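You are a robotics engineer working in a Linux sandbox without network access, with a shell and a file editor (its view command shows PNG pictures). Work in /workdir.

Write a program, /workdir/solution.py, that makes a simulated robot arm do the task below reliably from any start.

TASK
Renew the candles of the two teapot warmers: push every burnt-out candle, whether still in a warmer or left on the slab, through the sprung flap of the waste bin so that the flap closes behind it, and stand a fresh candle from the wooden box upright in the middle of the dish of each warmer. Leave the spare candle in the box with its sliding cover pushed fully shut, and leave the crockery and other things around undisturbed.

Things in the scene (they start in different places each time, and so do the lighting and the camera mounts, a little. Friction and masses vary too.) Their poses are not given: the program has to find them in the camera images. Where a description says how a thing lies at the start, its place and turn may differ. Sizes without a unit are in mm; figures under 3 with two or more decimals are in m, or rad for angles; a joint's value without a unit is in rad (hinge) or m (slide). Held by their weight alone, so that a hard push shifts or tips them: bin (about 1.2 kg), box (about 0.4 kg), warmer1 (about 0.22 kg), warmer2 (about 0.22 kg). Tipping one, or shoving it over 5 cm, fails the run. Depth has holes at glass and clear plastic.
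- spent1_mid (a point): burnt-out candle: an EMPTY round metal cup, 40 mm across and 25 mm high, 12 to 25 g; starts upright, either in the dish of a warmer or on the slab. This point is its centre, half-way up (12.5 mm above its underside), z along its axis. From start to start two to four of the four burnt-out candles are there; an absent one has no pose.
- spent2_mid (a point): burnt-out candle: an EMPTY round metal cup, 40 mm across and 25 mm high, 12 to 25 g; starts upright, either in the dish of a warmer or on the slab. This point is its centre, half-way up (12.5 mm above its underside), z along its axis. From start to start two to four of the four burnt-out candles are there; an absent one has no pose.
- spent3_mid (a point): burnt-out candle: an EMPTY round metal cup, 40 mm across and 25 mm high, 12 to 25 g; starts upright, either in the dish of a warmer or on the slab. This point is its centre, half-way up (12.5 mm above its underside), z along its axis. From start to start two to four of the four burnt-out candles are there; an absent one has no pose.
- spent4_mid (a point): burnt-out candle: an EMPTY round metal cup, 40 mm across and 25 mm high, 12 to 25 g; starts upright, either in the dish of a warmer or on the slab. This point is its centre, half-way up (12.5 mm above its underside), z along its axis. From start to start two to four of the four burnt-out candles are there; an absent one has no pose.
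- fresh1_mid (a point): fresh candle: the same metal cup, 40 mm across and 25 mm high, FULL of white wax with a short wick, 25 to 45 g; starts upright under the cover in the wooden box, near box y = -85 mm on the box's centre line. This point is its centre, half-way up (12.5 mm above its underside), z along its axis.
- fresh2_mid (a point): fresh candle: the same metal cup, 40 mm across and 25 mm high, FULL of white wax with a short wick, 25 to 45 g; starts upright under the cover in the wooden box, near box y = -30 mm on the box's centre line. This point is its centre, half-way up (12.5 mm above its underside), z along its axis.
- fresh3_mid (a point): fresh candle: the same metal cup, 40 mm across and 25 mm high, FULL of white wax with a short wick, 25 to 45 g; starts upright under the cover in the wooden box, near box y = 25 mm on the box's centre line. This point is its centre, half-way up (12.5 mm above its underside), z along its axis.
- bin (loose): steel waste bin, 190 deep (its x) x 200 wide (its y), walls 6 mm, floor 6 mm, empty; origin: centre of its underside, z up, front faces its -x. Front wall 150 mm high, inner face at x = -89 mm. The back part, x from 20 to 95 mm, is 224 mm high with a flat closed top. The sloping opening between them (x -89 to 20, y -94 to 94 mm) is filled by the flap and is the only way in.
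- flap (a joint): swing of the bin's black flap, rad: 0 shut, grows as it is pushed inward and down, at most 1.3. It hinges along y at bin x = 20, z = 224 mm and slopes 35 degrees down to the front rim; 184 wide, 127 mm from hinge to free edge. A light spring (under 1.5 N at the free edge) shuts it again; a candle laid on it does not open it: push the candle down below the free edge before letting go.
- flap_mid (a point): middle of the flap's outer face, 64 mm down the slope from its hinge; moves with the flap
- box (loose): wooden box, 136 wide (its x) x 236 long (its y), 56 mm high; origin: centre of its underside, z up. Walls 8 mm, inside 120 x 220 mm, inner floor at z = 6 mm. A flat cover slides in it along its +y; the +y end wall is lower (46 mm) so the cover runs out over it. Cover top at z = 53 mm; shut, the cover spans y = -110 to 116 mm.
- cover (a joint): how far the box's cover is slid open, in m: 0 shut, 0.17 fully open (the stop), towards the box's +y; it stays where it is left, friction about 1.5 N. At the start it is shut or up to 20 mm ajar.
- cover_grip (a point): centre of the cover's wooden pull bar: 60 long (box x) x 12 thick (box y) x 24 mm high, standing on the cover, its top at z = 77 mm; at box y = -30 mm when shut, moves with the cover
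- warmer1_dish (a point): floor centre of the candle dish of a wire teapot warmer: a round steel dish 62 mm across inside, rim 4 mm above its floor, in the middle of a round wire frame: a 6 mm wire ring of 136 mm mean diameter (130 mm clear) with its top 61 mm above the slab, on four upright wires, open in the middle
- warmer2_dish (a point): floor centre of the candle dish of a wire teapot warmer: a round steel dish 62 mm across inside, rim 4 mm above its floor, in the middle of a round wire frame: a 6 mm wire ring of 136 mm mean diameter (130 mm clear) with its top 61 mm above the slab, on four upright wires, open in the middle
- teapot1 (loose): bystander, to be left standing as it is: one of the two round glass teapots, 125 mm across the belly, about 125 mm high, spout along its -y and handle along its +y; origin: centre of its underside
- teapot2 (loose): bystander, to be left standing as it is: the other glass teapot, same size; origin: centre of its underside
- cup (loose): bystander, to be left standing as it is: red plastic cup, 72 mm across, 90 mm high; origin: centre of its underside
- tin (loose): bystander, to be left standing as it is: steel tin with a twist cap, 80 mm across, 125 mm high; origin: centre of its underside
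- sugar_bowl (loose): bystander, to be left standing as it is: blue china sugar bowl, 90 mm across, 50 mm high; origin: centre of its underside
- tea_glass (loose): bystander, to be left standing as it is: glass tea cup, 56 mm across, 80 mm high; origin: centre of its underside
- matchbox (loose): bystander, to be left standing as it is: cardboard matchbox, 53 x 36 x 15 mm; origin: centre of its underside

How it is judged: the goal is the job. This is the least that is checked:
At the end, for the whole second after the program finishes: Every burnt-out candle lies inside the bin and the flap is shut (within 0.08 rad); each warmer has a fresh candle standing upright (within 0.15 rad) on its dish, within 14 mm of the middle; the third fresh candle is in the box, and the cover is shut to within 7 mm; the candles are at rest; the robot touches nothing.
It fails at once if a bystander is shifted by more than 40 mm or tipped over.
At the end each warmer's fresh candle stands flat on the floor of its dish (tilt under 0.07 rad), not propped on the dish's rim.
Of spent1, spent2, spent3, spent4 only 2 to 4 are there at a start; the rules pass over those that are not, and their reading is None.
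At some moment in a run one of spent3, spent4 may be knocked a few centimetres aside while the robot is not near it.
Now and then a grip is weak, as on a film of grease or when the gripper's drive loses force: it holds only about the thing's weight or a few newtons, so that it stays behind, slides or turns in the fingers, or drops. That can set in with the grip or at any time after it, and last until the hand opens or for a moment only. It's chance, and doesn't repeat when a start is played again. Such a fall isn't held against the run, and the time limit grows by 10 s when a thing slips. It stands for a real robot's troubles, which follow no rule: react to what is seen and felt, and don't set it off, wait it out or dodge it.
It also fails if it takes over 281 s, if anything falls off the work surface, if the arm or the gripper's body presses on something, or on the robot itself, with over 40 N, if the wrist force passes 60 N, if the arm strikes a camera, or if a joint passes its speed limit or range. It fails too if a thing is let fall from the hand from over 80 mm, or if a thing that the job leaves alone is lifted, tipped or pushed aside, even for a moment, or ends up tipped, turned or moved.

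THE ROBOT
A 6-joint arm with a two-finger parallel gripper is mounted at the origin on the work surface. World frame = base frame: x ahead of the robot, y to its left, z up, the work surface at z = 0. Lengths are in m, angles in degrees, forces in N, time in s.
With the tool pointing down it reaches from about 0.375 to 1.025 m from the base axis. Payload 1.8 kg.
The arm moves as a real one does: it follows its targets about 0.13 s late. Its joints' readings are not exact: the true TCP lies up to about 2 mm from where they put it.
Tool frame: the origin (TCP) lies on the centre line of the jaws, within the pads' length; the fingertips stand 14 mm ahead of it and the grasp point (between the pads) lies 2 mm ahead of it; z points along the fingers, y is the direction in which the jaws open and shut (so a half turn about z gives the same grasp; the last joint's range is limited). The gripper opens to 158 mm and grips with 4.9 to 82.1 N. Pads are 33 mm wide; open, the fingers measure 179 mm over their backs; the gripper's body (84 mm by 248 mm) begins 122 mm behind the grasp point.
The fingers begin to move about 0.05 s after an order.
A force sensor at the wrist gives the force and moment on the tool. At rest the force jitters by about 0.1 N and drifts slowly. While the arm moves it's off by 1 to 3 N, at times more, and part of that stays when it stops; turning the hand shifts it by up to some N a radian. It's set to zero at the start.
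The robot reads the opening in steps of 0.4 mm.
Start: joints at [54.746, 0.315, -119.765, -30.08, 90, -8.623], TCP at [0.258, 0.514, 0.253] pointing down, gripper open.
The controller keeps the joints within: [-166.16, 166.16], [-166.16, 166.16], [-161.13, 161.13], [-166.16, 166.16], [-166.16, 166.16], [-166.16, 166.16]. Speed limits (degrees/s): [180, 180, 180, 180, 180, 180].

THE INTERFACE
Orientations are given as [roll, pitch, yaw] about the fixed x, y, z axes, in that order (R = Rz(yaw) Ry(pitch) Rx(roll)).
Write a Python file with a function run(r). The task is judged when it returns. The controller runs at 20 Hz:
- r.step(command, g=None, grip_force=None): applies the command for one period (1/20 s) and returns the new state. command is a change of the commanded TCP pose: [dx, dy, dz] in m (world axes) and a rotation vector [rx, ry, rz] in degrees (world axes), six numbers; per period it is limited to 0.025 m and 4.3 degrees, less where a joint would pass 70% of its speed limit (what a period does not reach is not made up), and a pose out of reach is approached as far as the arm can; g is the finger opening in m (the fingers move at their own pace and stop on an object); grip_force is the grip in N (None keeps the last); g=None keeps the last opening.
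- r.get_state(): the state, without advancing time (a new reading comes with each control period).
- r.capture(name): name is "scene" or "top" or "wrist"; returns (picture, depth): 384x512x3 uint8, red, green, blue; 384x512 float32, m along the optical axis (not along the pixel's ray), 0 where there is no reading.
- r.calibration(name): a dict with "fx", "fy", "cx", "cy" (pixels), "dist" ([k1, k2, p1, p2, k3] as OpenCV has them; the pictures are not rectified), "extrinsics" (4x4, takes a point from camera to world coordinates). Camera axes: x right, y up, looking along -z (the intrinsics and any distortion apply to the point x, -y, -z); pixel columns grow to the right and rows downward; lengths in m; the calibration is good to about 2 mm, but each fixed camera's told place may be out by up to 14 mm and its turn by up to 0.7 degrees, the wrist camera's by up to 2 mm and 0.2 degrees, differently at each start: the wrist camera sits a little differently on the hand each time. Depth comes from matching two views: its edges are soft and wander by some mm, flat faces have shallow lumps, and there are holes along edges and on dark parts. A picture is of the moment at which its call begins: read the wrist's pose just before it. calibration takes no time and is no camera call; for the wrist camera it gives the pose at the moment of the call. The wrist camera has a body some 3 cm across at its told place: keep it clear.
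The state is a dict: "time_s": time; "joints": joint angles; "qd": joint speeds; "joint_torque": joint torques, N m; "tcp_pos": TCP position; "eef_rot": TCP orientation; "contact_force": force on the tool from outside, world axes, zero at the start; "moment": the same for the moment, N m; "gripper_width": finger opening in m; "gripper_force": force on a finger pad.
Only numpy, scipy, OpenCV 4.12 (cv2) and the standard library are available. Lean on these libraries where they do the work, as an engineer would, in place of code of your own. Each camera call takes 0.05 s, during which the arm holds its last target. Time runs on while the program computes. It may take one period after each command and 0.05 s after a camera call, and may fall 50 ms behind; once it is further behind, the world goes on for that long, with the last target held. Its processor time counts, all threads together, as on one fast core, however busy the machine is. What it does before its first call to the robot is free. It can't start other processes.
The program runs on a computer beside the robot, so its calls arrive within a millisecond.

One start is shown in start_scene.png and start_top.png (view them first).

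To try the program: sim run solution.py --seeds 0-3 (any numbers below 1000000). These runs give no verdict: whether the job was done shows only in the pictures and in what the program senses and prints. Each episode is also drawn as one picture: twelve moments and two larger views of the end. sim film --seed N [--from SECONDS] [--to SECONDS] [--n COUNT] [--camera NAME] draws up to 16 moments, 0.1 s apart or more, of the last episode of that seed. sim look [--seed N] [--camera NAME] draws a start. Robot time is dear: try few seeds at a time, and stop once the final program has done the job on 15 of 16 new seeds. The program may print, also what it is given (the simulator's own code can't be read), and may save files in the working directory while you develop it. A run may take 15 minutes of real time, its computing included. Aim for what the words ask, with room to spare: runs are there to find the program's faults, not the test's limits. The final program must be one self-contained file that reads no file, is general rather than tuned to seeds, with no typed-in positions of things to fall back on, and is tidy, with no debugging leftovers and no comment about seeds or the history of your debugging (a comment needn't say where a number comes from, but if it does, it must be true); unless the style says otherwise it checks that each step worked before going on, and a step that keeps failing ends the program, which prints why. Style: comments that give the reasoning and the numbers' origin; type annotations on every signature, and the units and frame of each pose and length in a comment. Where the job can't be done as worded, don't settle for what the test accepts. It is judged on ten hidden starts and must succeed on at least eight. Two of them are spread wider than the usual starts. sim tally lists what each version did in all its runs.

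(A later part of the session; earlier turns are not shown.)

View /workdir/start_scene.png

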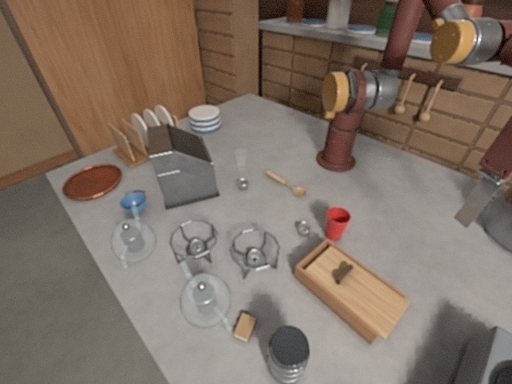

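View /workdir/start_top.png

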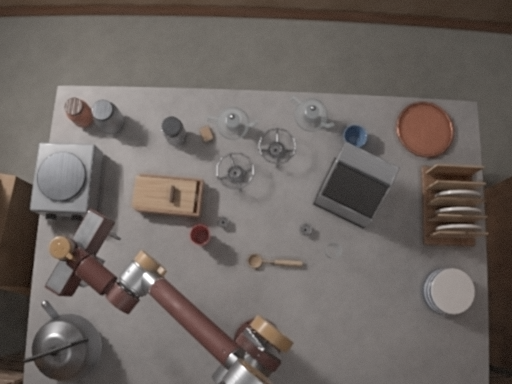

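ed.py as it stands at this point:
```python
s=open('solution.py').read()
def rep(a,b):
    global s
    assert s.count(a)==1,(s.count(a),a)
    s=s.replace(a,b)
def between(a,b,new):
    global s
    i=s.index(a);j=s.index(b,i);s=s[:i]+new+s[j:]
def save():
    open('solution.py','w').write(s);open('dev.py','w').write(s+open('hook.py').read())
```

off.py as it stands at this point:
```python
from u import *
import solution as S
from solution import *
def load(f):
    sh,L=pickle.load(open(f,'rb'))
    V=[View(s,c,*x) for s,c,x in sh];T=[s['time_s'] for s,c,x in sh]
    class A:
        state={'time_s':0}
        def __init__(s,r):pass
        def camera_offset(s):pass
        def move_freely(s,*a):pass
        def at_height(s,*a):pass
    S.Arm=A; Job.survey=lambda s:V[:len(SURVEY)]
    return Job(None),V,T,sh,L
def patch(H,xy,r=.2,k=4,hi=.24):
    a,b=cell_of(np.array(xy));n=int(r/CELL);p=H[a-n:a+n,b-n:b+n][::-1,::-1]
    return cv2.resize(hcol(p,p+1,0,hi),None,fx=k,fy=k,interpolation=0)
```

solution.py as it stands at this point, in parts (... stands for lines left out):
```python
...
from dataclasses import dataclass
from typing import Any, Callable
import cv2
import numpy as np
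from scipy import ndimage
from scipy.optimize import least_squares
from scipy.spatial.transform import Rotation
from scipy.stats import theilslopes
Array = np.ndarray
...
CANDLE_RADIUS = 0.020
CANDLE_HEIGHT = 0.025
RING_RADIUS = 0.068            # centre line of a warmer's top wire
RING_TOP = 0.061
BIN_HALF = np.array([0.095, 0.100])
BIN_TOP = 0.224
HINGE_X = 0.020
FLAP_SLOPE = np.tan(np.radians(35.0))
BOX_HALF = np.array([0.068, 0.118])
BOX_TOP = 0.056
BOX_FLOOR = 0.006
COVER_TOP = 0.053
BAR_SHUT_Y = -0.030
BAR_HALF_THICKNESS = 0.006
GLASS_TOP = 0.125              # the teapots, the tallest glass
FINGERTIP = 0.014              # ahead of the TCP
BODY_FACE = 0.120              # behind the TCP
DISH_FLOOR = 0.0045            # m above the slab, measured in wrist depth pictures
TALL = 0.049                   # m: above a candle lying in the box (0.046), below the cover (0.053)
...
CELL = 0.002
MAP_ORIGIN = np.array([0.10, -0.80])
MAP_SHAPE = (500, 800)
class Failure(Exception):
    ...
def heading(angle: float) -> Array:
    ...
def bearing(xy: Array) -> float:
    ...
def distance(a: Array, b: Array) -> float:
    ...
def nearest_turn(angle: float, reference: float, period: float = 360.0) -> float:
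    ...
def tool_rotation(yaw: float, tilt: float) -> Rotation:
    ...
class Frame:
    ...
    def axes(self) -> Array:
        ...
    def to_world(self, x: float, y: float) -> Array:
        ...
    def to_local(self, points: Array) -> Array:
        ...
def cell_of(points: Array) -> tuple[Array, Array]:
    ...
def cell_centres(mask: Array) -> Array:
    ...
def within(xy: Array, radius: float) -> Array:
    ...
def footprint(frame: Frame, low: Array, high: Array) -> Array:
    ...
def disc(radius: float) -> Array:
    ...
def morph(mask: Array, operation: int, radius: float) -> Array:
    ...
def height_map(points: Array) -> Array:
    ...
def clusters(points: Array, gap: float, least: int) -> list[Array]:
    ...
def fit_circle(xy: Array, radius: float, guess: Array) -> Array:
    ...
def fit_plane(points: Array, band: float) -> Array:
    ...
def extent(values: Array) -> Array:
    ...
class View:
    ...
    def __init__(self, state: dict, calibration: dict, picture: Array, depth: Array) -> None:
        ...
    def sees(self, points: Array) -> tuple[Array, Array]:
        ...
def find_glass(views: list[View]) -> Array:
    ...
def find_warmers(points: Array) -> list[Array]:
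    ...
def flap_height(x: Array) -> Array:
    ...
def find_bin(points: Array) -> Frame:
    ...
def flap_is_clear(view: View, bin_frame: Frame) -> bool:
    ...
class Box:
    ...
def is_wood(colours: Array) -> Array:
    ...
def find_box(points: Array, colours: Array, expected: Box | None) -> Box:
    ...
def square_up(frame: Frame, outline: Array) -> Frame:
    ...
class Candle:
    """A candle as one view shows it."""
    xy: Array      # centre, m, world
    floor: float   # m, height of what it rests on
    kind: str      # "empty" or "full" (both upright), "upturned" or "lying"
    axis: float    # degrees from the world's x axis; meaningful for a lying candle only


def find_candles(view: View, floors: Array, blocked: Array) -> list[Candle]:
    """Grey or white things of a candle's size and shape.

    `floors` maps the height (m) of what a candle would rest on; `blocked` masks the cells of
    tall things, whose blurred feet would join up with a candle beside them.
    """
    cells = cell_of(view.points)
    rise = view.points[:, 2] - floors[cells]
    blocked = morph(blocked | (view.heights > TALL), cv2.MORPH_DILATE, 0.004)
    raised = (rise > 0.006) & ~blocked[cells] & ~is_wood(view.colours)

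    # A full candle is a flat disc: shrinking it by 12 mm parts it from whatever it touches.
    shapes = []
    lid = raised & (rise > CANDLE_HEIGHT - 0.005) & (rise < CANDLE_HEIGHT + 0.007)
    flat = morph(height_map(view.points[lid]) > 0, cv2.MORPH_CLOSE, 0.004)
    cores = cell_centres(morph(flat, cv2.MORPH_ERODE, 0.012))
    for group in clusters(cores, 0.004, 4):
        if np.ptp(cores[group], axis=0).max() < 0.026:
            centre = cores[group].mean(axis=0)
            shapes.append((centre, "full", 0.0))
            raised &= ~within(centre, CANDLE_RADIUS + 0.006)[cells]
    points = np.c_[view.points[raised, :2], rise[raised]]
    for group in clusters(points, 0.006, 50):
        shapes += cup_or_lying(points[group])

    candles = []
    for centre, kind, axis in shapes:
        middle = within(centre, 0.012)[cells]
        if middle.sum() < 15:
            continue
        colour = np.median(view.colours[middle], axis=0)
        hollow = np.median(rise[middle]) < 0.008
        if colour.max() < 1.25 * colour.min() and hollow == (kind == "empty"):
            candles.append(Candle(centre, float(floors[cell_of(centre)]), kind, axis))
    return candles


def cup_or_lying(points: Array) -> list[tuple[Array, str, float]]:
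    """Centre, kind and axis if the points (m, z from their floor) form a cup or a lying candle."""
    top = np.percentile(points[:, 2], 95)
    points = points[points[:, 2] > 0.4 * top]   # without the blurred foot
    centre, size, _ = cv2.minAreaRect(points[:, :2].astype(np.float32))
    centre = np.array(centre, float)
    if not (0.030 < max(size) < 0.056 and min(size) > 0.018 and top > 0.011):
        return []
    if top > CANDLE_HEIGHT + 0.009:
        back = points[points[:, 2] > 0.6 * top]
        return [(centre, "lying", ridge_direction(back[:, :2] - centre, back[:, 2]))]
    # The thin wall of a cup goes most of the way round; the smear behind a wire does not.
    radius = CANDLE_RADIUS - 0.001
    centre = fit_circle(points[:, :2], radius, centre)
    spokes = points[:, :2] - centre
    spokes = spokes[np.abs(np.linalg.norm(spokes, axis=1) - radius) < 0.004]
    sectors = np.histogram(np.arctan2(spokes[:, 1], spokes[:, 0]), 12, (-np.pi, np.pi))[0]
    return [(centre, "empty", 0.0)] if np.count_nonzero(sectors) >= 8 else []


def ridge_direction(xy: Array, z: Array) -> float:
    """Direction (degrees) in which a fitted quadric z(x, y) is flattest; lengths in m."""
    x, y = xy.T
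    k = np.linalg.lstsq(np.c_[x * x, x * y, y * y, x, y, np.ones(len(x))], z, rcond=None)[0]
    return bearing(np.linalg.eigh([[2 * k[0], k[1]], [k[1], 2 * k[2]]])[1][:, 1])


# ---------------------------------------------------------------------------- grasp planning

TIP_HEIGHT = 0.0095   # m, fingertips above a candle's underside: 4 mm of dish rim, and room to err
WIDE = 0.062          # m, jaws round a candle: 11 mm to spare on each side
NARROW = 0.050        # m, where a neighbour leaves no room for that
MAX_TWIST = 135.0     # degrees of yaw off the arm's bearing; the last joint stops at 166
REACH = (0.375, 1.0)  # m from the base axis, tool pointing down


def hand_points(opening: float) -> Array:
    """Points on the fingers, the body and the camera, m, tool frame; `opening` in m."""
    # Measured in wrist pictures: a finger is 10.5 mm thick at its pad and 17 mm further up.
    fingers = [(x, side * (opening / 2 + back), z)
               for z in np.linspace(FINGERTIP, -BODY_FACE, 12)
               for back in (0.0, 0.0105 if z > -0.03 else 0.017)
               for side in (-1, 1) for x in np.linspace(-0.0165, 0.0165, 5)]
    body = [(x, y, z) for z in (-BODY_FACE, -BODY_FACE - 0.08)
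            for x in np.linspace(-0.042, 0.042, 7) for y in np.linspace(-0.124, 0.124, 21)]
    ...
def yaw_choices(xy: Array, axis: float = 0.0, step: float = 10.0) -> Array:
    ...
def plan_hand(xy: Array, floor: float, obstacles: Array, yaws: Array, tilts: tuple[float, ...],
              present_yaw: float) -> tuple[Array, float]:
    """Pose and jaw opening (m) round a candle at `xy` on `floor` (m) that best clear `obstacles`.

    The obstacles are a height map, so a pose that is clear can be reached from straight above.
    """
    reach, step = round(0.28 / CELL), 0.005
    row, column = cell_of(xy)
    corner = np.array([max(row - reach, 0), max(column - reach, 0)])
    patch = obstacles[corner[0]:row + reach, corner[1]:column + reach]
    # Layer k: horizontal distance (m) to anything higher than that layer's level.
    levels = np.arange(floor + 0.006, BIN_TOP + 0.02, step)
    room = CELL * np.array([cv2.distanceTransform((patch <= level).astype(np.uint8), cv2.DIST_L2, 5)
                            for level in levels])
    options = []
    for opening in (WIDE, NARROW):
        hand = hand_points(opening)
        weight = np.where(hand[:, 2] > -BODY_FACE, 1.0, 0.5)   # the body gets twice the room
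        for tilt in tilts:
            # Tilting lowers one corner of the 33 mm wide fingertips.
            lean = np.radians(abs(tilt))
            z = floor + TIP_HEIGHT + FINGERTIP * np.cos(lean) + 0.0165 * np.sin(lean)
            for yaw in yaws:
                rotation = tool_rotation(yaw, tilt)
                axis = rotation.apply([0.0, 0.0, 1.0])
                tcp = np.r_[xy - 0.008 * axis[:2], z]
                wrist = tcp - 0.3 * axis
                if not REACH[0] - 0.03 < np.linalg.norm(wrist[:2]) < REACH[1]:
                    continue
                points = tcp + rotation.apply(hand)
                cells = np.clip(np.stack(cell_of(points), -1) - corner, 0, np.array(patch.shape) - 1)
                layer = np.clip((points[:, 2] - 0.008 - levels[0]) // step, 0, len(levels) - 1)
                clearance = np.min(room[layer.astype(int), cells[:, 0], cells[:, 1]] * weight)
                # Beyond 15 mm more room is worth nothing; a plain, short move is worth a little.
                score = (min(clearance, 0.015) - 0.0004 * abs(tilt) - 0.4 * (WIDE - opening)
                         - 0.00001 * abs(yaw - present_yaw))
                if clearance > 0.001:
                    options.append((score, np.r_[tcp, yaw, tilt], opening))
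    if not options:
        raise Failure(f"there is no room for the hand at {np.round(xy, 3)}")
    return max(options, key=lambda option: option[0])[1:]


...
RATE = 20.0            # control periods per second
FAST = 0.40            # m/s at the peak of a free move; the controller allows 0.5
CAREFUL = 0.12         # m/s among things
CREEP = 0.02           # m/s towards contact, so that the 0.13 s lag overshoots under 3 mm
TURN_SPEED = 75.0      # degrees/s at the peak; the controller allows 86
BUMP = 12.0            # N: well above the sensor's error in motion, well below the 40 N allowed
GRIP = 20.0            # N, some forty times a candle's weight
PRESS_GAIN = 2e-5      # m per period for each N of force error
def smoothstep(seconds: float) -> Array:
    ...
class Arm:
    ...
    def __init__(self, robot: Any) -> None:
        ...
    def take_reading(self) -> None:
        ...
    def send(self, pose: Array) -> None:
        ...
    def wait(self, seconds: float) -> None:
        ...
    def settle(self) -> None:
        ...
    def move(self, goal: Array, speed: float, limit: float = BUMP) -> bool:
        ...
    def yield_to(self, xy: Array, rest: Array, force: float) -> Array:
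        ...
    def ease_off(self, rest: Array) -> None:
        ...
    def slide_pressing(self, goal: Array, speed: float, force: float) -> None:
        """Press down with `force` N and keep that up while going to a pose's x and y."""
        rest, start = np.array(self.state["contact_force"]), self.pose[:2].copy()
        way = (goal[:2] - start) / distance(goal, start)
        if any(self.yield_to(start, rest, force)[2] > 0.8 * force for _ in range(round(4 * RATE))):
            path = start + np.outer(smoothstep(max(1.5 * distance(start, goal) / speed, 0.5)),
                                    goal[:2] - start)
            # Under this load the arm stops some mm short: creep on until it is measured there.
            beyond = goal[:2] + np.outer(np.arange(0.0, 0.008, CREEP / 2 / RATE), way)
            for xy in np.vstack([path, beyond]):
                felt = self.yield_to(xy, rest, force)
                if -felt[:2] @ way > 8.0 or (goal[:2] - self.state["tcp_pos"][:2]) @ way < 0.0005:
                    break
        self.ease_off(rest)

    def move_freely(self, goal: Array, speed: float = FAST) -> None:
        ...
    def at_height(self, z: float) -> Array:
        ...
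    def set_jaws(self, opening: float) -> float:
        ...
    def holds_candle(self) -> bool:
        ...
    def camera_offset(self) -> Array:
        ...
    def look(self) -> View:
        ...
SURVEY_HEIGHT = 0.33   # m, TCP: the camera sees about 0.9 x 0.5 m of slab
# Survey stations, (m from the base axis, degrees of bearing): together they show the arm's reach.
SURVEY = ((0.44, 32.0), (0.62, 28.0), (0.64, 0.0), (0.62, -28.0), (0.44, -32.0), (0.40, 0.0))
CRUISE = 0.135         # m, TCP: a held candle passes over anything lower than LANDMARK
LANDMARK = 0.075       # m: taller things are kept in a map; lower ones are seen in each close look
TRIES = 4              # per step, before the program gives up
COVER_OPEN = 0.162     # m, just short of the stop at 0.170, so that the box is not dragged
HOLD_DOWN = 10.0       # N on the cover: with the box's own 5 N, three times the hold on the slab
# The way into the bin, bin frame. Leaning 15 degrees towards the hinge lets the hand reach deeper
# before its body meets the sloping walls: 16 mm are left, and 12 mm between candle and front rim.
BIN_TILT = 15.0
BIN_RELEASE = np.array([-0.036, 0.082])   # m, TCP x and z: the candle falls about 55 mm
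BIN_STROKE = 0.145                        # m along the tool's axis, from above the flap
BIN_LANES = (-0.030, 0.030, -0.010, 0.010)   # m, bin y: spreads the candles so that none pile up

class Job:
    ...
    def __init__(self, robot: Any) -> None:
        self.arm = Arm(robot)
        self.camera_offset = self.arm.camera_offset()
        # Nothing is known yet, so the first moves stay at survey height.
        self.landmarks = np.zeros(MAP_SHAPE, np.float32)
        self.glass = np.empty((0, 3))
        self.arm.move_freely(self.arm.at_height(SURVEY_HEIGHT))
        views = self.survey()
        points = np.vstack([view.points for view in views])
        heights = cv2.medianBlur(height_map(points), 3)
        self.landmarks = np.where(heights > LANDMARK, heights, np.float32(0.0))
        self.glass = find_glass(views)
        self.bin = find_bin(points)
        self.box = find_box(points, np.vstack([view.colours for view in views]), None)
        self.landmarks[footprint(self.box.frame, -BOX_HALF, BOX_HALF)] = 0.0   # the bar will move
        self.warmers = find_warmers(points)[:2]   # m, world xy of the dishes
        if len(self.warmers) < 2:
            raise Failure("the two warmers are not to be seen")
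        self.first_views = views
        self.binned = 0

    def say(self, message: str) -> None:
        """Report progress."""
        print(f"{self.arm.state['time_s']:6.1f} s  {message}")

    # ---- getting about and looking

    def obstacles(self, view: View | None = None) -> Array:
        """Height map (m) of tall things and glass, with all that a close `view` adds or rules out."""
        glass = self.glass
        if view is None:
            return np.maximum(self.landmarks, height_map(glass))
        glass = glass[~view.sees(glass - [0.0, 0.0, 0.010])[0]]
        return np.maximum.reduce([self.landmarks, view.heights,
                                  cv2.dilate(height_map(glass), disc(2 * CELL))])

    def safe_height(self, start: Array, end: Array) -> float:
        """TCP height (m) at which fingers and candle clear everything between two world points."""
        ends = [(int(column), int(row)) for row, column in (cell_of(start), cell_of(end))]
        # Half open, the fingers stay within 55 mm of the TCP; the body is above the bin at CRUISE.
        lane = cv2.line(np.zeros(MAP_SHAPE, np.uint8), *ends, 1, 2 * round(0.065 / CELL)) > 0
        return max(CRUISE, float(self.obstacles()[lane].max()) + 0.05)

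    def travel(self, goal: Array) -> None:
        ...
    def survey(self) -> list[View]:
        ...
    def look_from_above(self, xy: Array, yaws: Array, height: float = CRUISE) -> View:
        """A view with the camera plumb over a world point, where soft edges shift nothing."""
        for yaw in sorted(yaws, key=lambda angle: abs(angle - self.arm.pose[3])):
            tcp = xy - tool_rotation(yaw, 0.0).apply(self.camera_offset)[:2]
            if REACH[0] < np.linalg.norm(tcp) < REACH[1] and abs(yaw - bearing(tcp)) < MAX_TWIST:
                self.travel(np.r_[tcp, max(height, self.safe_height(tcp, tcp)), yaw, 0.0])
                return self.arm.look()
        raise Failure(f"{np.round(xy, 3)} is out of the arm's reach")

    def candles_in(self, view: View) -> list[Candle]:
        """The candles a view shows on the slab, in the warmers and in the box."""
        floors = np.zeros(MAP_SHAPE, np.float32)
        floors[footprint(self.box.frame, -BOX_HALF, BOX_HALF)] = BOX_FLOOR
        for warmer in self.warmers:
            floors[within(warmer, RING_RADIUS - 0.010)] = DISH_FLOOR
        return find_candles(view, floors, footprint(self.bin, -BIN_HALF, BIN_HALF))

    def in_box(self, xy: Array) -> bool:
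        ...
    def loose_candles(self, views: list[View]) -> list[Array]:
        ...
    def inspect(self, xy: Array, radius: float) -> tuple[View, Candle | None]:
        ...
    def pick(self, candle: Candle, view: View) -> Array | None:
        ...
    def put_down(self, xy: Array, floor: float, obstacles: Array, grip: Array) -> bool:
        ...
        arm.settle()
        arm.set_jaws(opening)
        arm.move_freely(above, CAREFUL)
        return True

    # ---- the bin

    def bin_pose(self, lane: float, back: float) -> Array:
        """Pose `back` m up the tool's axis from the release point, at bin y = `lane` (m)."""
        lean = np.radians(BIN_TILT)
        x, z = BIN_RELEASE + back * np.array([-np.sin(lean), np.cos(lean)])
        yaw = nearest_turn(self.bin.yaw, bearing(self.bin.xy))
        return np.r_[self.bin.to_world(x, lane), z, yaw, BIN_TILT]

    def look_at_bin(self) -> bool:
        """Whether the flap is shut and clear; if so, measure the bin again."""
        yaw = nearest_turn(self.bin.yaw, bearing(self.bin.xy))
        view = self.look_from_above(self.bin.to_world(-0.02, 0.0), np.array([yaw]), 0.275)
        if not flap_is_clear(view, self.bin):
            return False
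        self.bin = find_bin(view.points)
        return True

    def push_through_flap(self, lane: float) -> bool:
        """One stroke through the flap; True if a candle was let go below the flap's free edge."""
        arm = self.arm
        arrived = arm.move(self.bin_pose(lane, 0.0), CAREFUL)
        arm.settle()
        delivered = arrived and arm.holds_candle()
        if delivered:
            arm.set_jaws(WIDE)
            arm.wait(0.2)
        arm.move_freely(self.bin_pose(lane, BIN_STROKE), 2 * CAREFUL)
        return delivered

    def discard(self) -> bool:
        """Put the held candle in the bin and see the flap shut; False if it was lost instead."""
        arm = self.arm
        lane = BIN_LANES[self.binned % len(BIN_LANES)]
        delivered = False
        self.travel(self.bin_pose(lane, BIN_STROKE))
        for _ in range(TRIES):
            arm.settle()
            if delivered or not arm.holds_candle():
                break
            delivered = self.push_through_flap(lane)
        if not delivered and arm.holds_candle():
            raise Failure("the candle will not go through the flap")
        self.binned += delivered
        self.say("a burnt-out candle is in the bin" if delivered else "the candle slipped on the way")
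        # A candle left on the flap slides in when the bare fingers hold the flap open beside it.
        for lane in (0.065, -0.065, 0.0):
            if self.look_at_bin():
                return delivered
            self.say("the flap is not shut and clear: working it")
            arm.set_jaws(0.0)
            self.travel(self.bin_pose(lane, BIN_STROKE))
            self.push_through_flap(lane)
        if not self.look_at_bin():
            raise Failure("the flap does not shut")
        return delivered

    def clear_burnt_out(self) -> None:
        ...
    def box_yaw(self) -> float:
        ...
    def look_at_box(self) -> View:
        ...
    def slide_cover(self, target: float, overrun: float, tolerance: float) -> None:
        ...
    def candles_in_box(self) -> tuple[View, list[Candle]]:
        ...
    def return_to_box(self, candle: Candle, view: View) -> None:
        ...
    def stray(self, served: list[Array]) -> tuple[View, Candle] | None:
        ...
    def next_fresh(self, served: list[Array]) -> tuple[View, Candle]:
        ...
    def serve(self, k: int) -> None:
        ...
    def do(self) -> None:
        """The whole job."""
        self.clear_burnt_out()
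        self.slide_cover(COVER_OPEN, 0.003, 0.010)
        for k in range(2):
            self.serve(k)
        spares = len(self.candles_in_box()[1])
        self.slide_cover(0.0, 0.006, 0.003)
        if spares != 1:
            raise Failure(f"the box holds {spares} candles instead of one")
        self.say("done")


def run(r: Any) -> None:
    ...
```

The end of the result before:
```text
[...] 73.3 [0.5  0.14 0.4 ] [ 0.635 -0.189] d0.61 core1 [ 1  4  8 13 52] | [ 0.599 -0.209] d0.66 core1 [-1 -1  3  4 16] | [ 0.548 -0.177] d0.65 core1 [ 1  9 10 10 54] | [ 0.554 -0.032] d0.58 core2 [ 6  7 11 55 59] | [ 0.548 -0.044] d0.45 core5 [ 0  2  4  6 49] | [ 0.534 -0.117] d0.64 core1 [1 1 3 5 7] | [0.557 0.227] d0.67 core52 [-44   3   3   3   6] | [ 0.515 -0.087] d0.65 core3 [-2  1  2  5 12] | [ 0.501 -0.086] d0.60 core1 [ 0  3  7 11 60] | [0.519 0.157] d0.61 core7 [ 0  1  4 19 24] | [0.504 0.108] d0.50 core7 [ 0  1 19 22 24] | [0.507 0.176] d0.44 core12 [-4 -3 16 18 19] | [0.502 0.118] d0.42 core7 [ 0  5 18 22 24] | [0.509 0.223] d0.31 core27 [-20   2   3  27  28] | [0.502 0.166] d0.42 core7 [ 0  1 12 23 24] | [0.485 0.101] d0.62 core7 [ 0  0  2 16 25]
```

```bash
cd /workdir; python3 - <<'E'
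from ed import *
between("def find_candles","def ridge_direction",'''def find_candles(view: View, floors: Array, blocked: Array) -> list[Candle]:
    """Grey or white things of a candle's size and shape.

    `floors` maps the height (m) of what a candle would rest on; `blocked` masks the cells of
    tall things, whose blurred feet would join up with a candle beside them.
    """
    cells = cell_of(view.points)
    points = np.c_[view.points[:, :2], view.points[:, 2] - floors[cells]]   # z from the floor
    blocked = morph(blocked | (view.heights > TALL), cv2.MORPH_DILATE, 0.004)
    free = ~blocked[cells] & ~is_wood(view.colours)
    candles = []
    # Each shape with the range of heights (m) its middle may have.
    for kind, finder, (low, high) in (("full", flat_tops, (0.019, 0.033)),
                                      ("lying", round_backs, (0.033, 0.046)),
                                      ("empty", thin_rings, (0.0015, 0.008))):
        for centre, axis in finder(points[free]):
            middle = within(centre, 0.010)[cells]
            if middle.sum() < 15:
                continue
            colour = np.median(view.colours[middle], axis=0)
            if colour.max() < 1.25 * colour.min() and low < np.median(points[middle, 2]) < high:
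                candles.append(Candle(centre, float(floors[cell_of(centre)]), kind, axis))
                free &= ~within(centre, CANDLE_RADIUS + 0.004)[cells]
    return candles


def flat_tops(points: Array) -> list[tuple[Array, float]]:
    """Centres (m, world) of flat discs at a candle's height, each with a nominal axis of 0."""
    lid = points[(points[:, 2] > CANDLE_HEIGHT - 0.005) & (points[:, 2] < CANDLE_HEIGHT + 0.007)]
    # Shrinking a disc by 12 mm parts it from whatever it touches.
    flat = morph(height_map(lid) > 0, cv2.MORPH_CLOSE, 0.004)
    cores = cell_centres(morph(flat, cv2.MORPH_ERODE, 0.012))
    return [(cores[group].mean(axis=0), 0.0) for group in clusters(cores, 0.004, 4)
            if np.ptp(cores[group], axis=0).max() < 0.026]


def round_backs(points: Array) -> list[tuple[Array, float]]:
    """Centres (m, world) and axes (degrees) of candles lying on their side."""
    # The part above 33 mm is 30 mm across the axis and 25 mm along it, less the blur.
    back = points[points[:, 2] > CANDLE_HEIGHT + 0.008]
    found = []
    for group in clusters(back, 0.004, 40):
        centre, size, _ = cv2.minAreaRect(back[group, :2].astype(np.float32))
        if min(size) > 0.014 and max(size) < 0.040:
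            near = points[(np.linalg.norm(points[:, :2] - centre, axis=1) < 0.018)
                          & (points[:, 2] > CANDLE_HEIGHT + 0.005)]
            found.append((np.array(centre, float), ridge_direction(near[:, :2] - centre, near[:, 2])))
    return found


def thin_rings(points: Array) -> list[tuple[Array, float]]:
    """Centres (m, world) of empty cups, each with a nominal axis of 0.

    Depth blurs the thin wall to a ridge only 5 to 20 mm above the cup's floor, with gaps in it.
    """
    radius = CANDLE_RADIUS - 0.001
    heights = height_map(points)
    middle = disc(0.010).astype(np.float32)
    floor = (cv2.filter2D(heights, -1, middle)
             / np.maximum(cv2.filter2D((heights > 0).astype(np.float32), -1, middle), 1.0))
    crests = cv2.dilate(heights, disc(0.004))
    votes = np.zeros(MAP_SHAPE, int)
    for angle in np.arange(0.0, 360.0, 30.0):
        wall = np.roll(crests, np.rint(radius / CELL * heading(angle)).astype(int), (0, 1)) - floor
        votes += (wall > 0.0035) & (wall < CANDLE_HEIGHT)
    peaks = cell_centres((votes >= 10) & (floor < 0.008))
    found = []
    for group in clusters(peaks, 0.008, 3):
        guess = peaks[group].mean(axis=0)
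        wall = points[(np.abs(np.linalg.norm(points[:, :2] - guess, axis=1) - radius) < 0.007)
                      & (points[:, 2] > 0.007)]
        if len(wall) > 30:
            found.append((fit_circle(wall[:, :2], radius, guess), 0.0))
    return found


''')
# bin
between("# The way into the bin","class Job",'''# The way into the bin, as TCP (x, z) in m, bin frame. The hand stays upright: a finger leaning
# towards the hinge wedges against the flap's edge on the way out. At the release point the body
# is 12 mm above the sloping walls, the flap's edge 11 mm above the candle and the fall 67 mm.
BIN_ENTRY = (-0.050, 0.225)
BIN_RELEASE = (-0.050, 0.096)
BIN_EXIT = (-0.034, 0.135)   # swings the flap wider, so that its edge slides off the fingers
BIN_LANES = (-0.030, 0.030, -0.010, 0.010)   # m, bin y: spreads the candles so that none pile up


''')
between("    def bin_pose","    def look_at_bin",'''    def bin_pose(self, station: tuple[float, float], lane: float) -> Array:
        """Pose at a station's bin x and z and at bin y = `lane` (all m), jaws along the hinge."""
        yaw = nearest_turn(self.bin.yaw, bearing(self.bin.xy))
        return np.r_[self.bin.to_world(station[0], lane), station[1], yaw, 0.0]

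''')
rep("arm.move(self.bin_pose(lane, 0.0), CAREFUL)","arm.move(self.bin_pose(BIN_RELEASE, lane), CAREFUL)")
rep("        arm.move_freely(self.bin_pose(lane, BIN_STROKE), 2 * CAREFUL)\n","""        if arm.pose[2] < BIN_EXIT[1]:
            arm.move(self.bin_pose(BIN_EXIT, lane), CAREFUL)
        arm.move_freely(self.bin_pose(BIN_ENTRY, lane), 2 * CAREFUL)
""")
s=__import__('ed');s.s=s.s.replace("self.bin_pose(lane, BIN_STROKE)","self.bin_pose(BIN_ENTRY, lane)")
rep("""                    break
        self.ease_off(rest)
""","""                    break
""")
rep("self.slide_cover(0.0, 0.006, 0.003)","self.slide_cover(0.0, 0.004, 0.003)")
between("        for yaw in sorted(yaws, key","    def candles_in(",'''        options = []
        for yaw in yaws:
            tcp = xy - tool_rotation(yaw, 0.0).apply(self.camera_offset)[:2]
            if REACH[0] < np.linalg.norm(tcp) < REACH[1] and abs(yaw - bearing(tcp)) < MAX_TWIST:
                options.append(np.r_[tcp, max(height, self.safe_height(tcp, tcp)), yaw, 0.0])
        if not options:
            raise Failure(f"{np.round(xy, 3)} is out of the arm's reach")
        # Nearer is sharper: 1 mm of height is worth a turn of one degree.
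        self.travel(min(options, key=lambda pose: 1000 * pose[2] + abs(pose[3] - self.arm.pose[3])))
        return self.arm.look()

''')
between("    def obstacles","    def safe_height",'''    def obstacles(self, view: View) -> Array:
        """Height map (m) of tall things and glass, with all that a close view adds or rules out."""
        glass = self.glass[~view.sees(self.glass - [0.0, 0.0, 0.010])[0]]
        return np.maximum.reduce([self.landmarks, view.heights,
                                  cv2.dilate(height_map(glass), disc(2 * CELL))])

''')
rep("float(self.obstacles()[lane].max())","float(self.skyline[lane].max())")
rep('''        self.landmarks = np.zeros(MAP_SHAPE, np.float32)
        self.glass = np.empty((0, 3))
''','''        self.skyline = np.zeros(MAP_SHAPE, np.float32)
''')
rep('''        self.warmers = find_warmers(points)[:2]''','''        self.skyline = np.maximum(self.landmarks, height_map(self.glass))
        self.warmers = find_warmers(points)[:2]''')
save()
E
cat > t5.py <<'E'
from off import *
import sys,time
for f in sys.argv[1:]:
  J,V,T,sh,L=load(f);print(f);t0=time.process_time()
  for v,t in zip(V,T):
    cs=J.candles_in(v)
    if cs:print(' %.0f'%t,v.camera[:3,3].round(2),' '.join('%s%s'%(c.kind[0],(c.xy*1000).round().astype(int)) for c in cs))
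  print((time.process_time()-t0)/len(V))
E
python3 t5.py data/r_498402281831.pkl data/r_445637363755.pkl data/r_434237709918.pkl data/r_486338297954.pkl
```

```text
data/r_498402281831.pkl
 2 [0.43 0.29 0.55] e[400 123] e[553 -91]
 3 [0.6  0.34 0.54] e[555 -87]
 5 [0.71 0.01 0.55] e[557 -90] e[ 593 -268]
 6 [ 0.62 -0.31  0.54] e[560 -91] e[ 594 -270]
 8 [ 0.44 -0.26  0.54] e[ 384 -188] e[407 121] e[559 -93] e[ 595 -270]
 9 [0.47 0.01 0.54] e[ 383 -189] e[403 124] e[557 -93] e[ 591 -269]
 12 [ 0.43 -0.41  0.49] e[ 386 -190] e[561 -96] e[ 594 -271]
 14 [ 0.59 -0.27  0.35] e[560 -92] e[ 594 -269]
 30 [ 0.43 -0.42  0.49] e[561 -95]
 32 [ 0.38 -0.19  0.35] e[ 383 -190] e[558 -93]
 47 [ 0.43 -0.42  0.49] e[562 -95]
 50 [ 0.56 -0.09  0.35] e[558 -91]
 67 [0.4  0.12 0.35] e[353 100]
 70 [0.42 0.28 0.54] e[352  98]
 76 [ 0.44 -0.26  0.54] e[358  97]
 78 [0.47 0.01 0.54] e[353  99]
 79 [0.49 0.27 0.4 ] e[354 100]
 89 [0.48 0.27 0.4 ] f[477 328] f[482 266] f[482 213] e[354 100]
 93 [0.48 0.27 0.4 ] f[477 328] f[482 214] f[482 266] e[354 100]
 108 [ 0.55 -0.09  0.35] f[549 -93] e[356  98]
 112 [0.48 0.27 0.4 ] f[477 327] f[482 213]
 126 [ 0.6  -0.26  0.35] f[551 -94] f[ 596 -263]
 130 [0.48 0.27 0.4 ] f[482 214]
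 130 [0.48 0.27 0.4 ] f[482 213] e[353 100]
 141 [0.48 0.27 0.4 ] e[354 101]
0.03350146122580646
data/r_445637363755.pkl
 2 [0.43 0.29 0.55] e[549  59]
 3 [0.6  0.34 0.54] e[548  62]
 5 [0.71 0.01 0.55] e[550  64] e[ 571 -246]
 6 [ 0.62 -0.31  0.54] e[555  61] e[ 572 -247]
 8 [ 0.44 -0.26  0.54] e[ 376 -200] e[553  60] e[ 572 -249]
 10 [0.47 0.01 0.54] e[ 374 -199] e[552  60] e[ 571 -247]
 12 [ 0.43 -0.39  0.49] e[ 379 -200] e[555  57] e[ 573 -250]
 14 [ 0.57 -0.25  0.35] e[ 571 -248]
 22 [ 0.57 -0.25  0.49] e[ 378 -197] e[556  62] e[ 573 -245]
 24 [ 0.38 -0.2   0.39] e[ 445 -216] e[ 573 -248]
 26 [ 0.45 -0.22  0.44] e[ 444 -215] e[ 574 -248]
 28 [0.55 0.06 0.35] e[551  63]
0.03859738541666672
data/r_434237709918.pkl
 2 [0.43 0.29 0.55] e[399 133] e[ 407 -187] e[509  56] e[661 -17] e[671 -51]
 3 [0.6  0.34 0.54] e[507  58] e[669 -48]
 5 [0.71 0.01 0.55] e[507  62] e[668 -48]
 6 [ 0.62 -0.31  0.54] e[511  62] e[674 -45]
 8 [ 0.44 -0.26  0.54] e[405 139] e[ 411 -184] e[511  62] e[675 -47]
 9 [0.47 0.01 0.54] e[401 138] e[ 408 -188] e[510  59] e[674 -51]
 12 [ 0.43 -0.41  0.49] e[ 413 -183] e[514  62] e[646 -52]
 14 [ 0.41 -0.18  0.39] e[ 410 -186] e[511  60] e[674 -48]
0.04533893474999995
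data/r_486338297954.pkl
 2 [0.43 0.29 0.55] e[433 -56] e[554 -78]
 3 [0.6  0.34 0.54] e[557 -75]
 6 [ 0.62 -0.31  0.54] e[561 -78]
 8 [ 0.44 -0.26  0.54] e[435 -57] e[560 -80]
 10 [0.47 0.01 0.54] e[433 -58] e[558 -80]
 12 [ 0.46 -0.38  0.49] e[562 -81]
 16 [ 0.56 -0.08  0.35] e[434 -57] e[558 -78]
 33 [ 0.43 -0.06  0.35] e[433 -58]
 70 [0.5  0.14 0.4 ] f[500  86] f[500 141] f[507 197]
 72 [ 0.55 -0.08  0.35] f[503  87] f[503 142] f[508 197]
 73 [0.5  0.14 0.4 ] f[500 141] f[501  85] f[507 197]
 86 [ 0.55 -0.08  0.35] f[502  87] f[509 192] f[552 -83]
 88 [ 0.65 -0.22  0.35] f[553 -81]
 90 [0.5  0.14 0.41] f[500  86] f[507 197] f[550 -83]
 105 [ 0.65 -0.22  0.35] f[554 -82] f[ 649 -222]
 108 [0.5  0.14 0.4 ] f[507 197] f[551 -83]
 108 [0.5  0.14 0.4 ] f[507 197] f[550 -82]
 119 [0.5  0.14 0.4 ] f[551 -83]
0.029096127724137912
```

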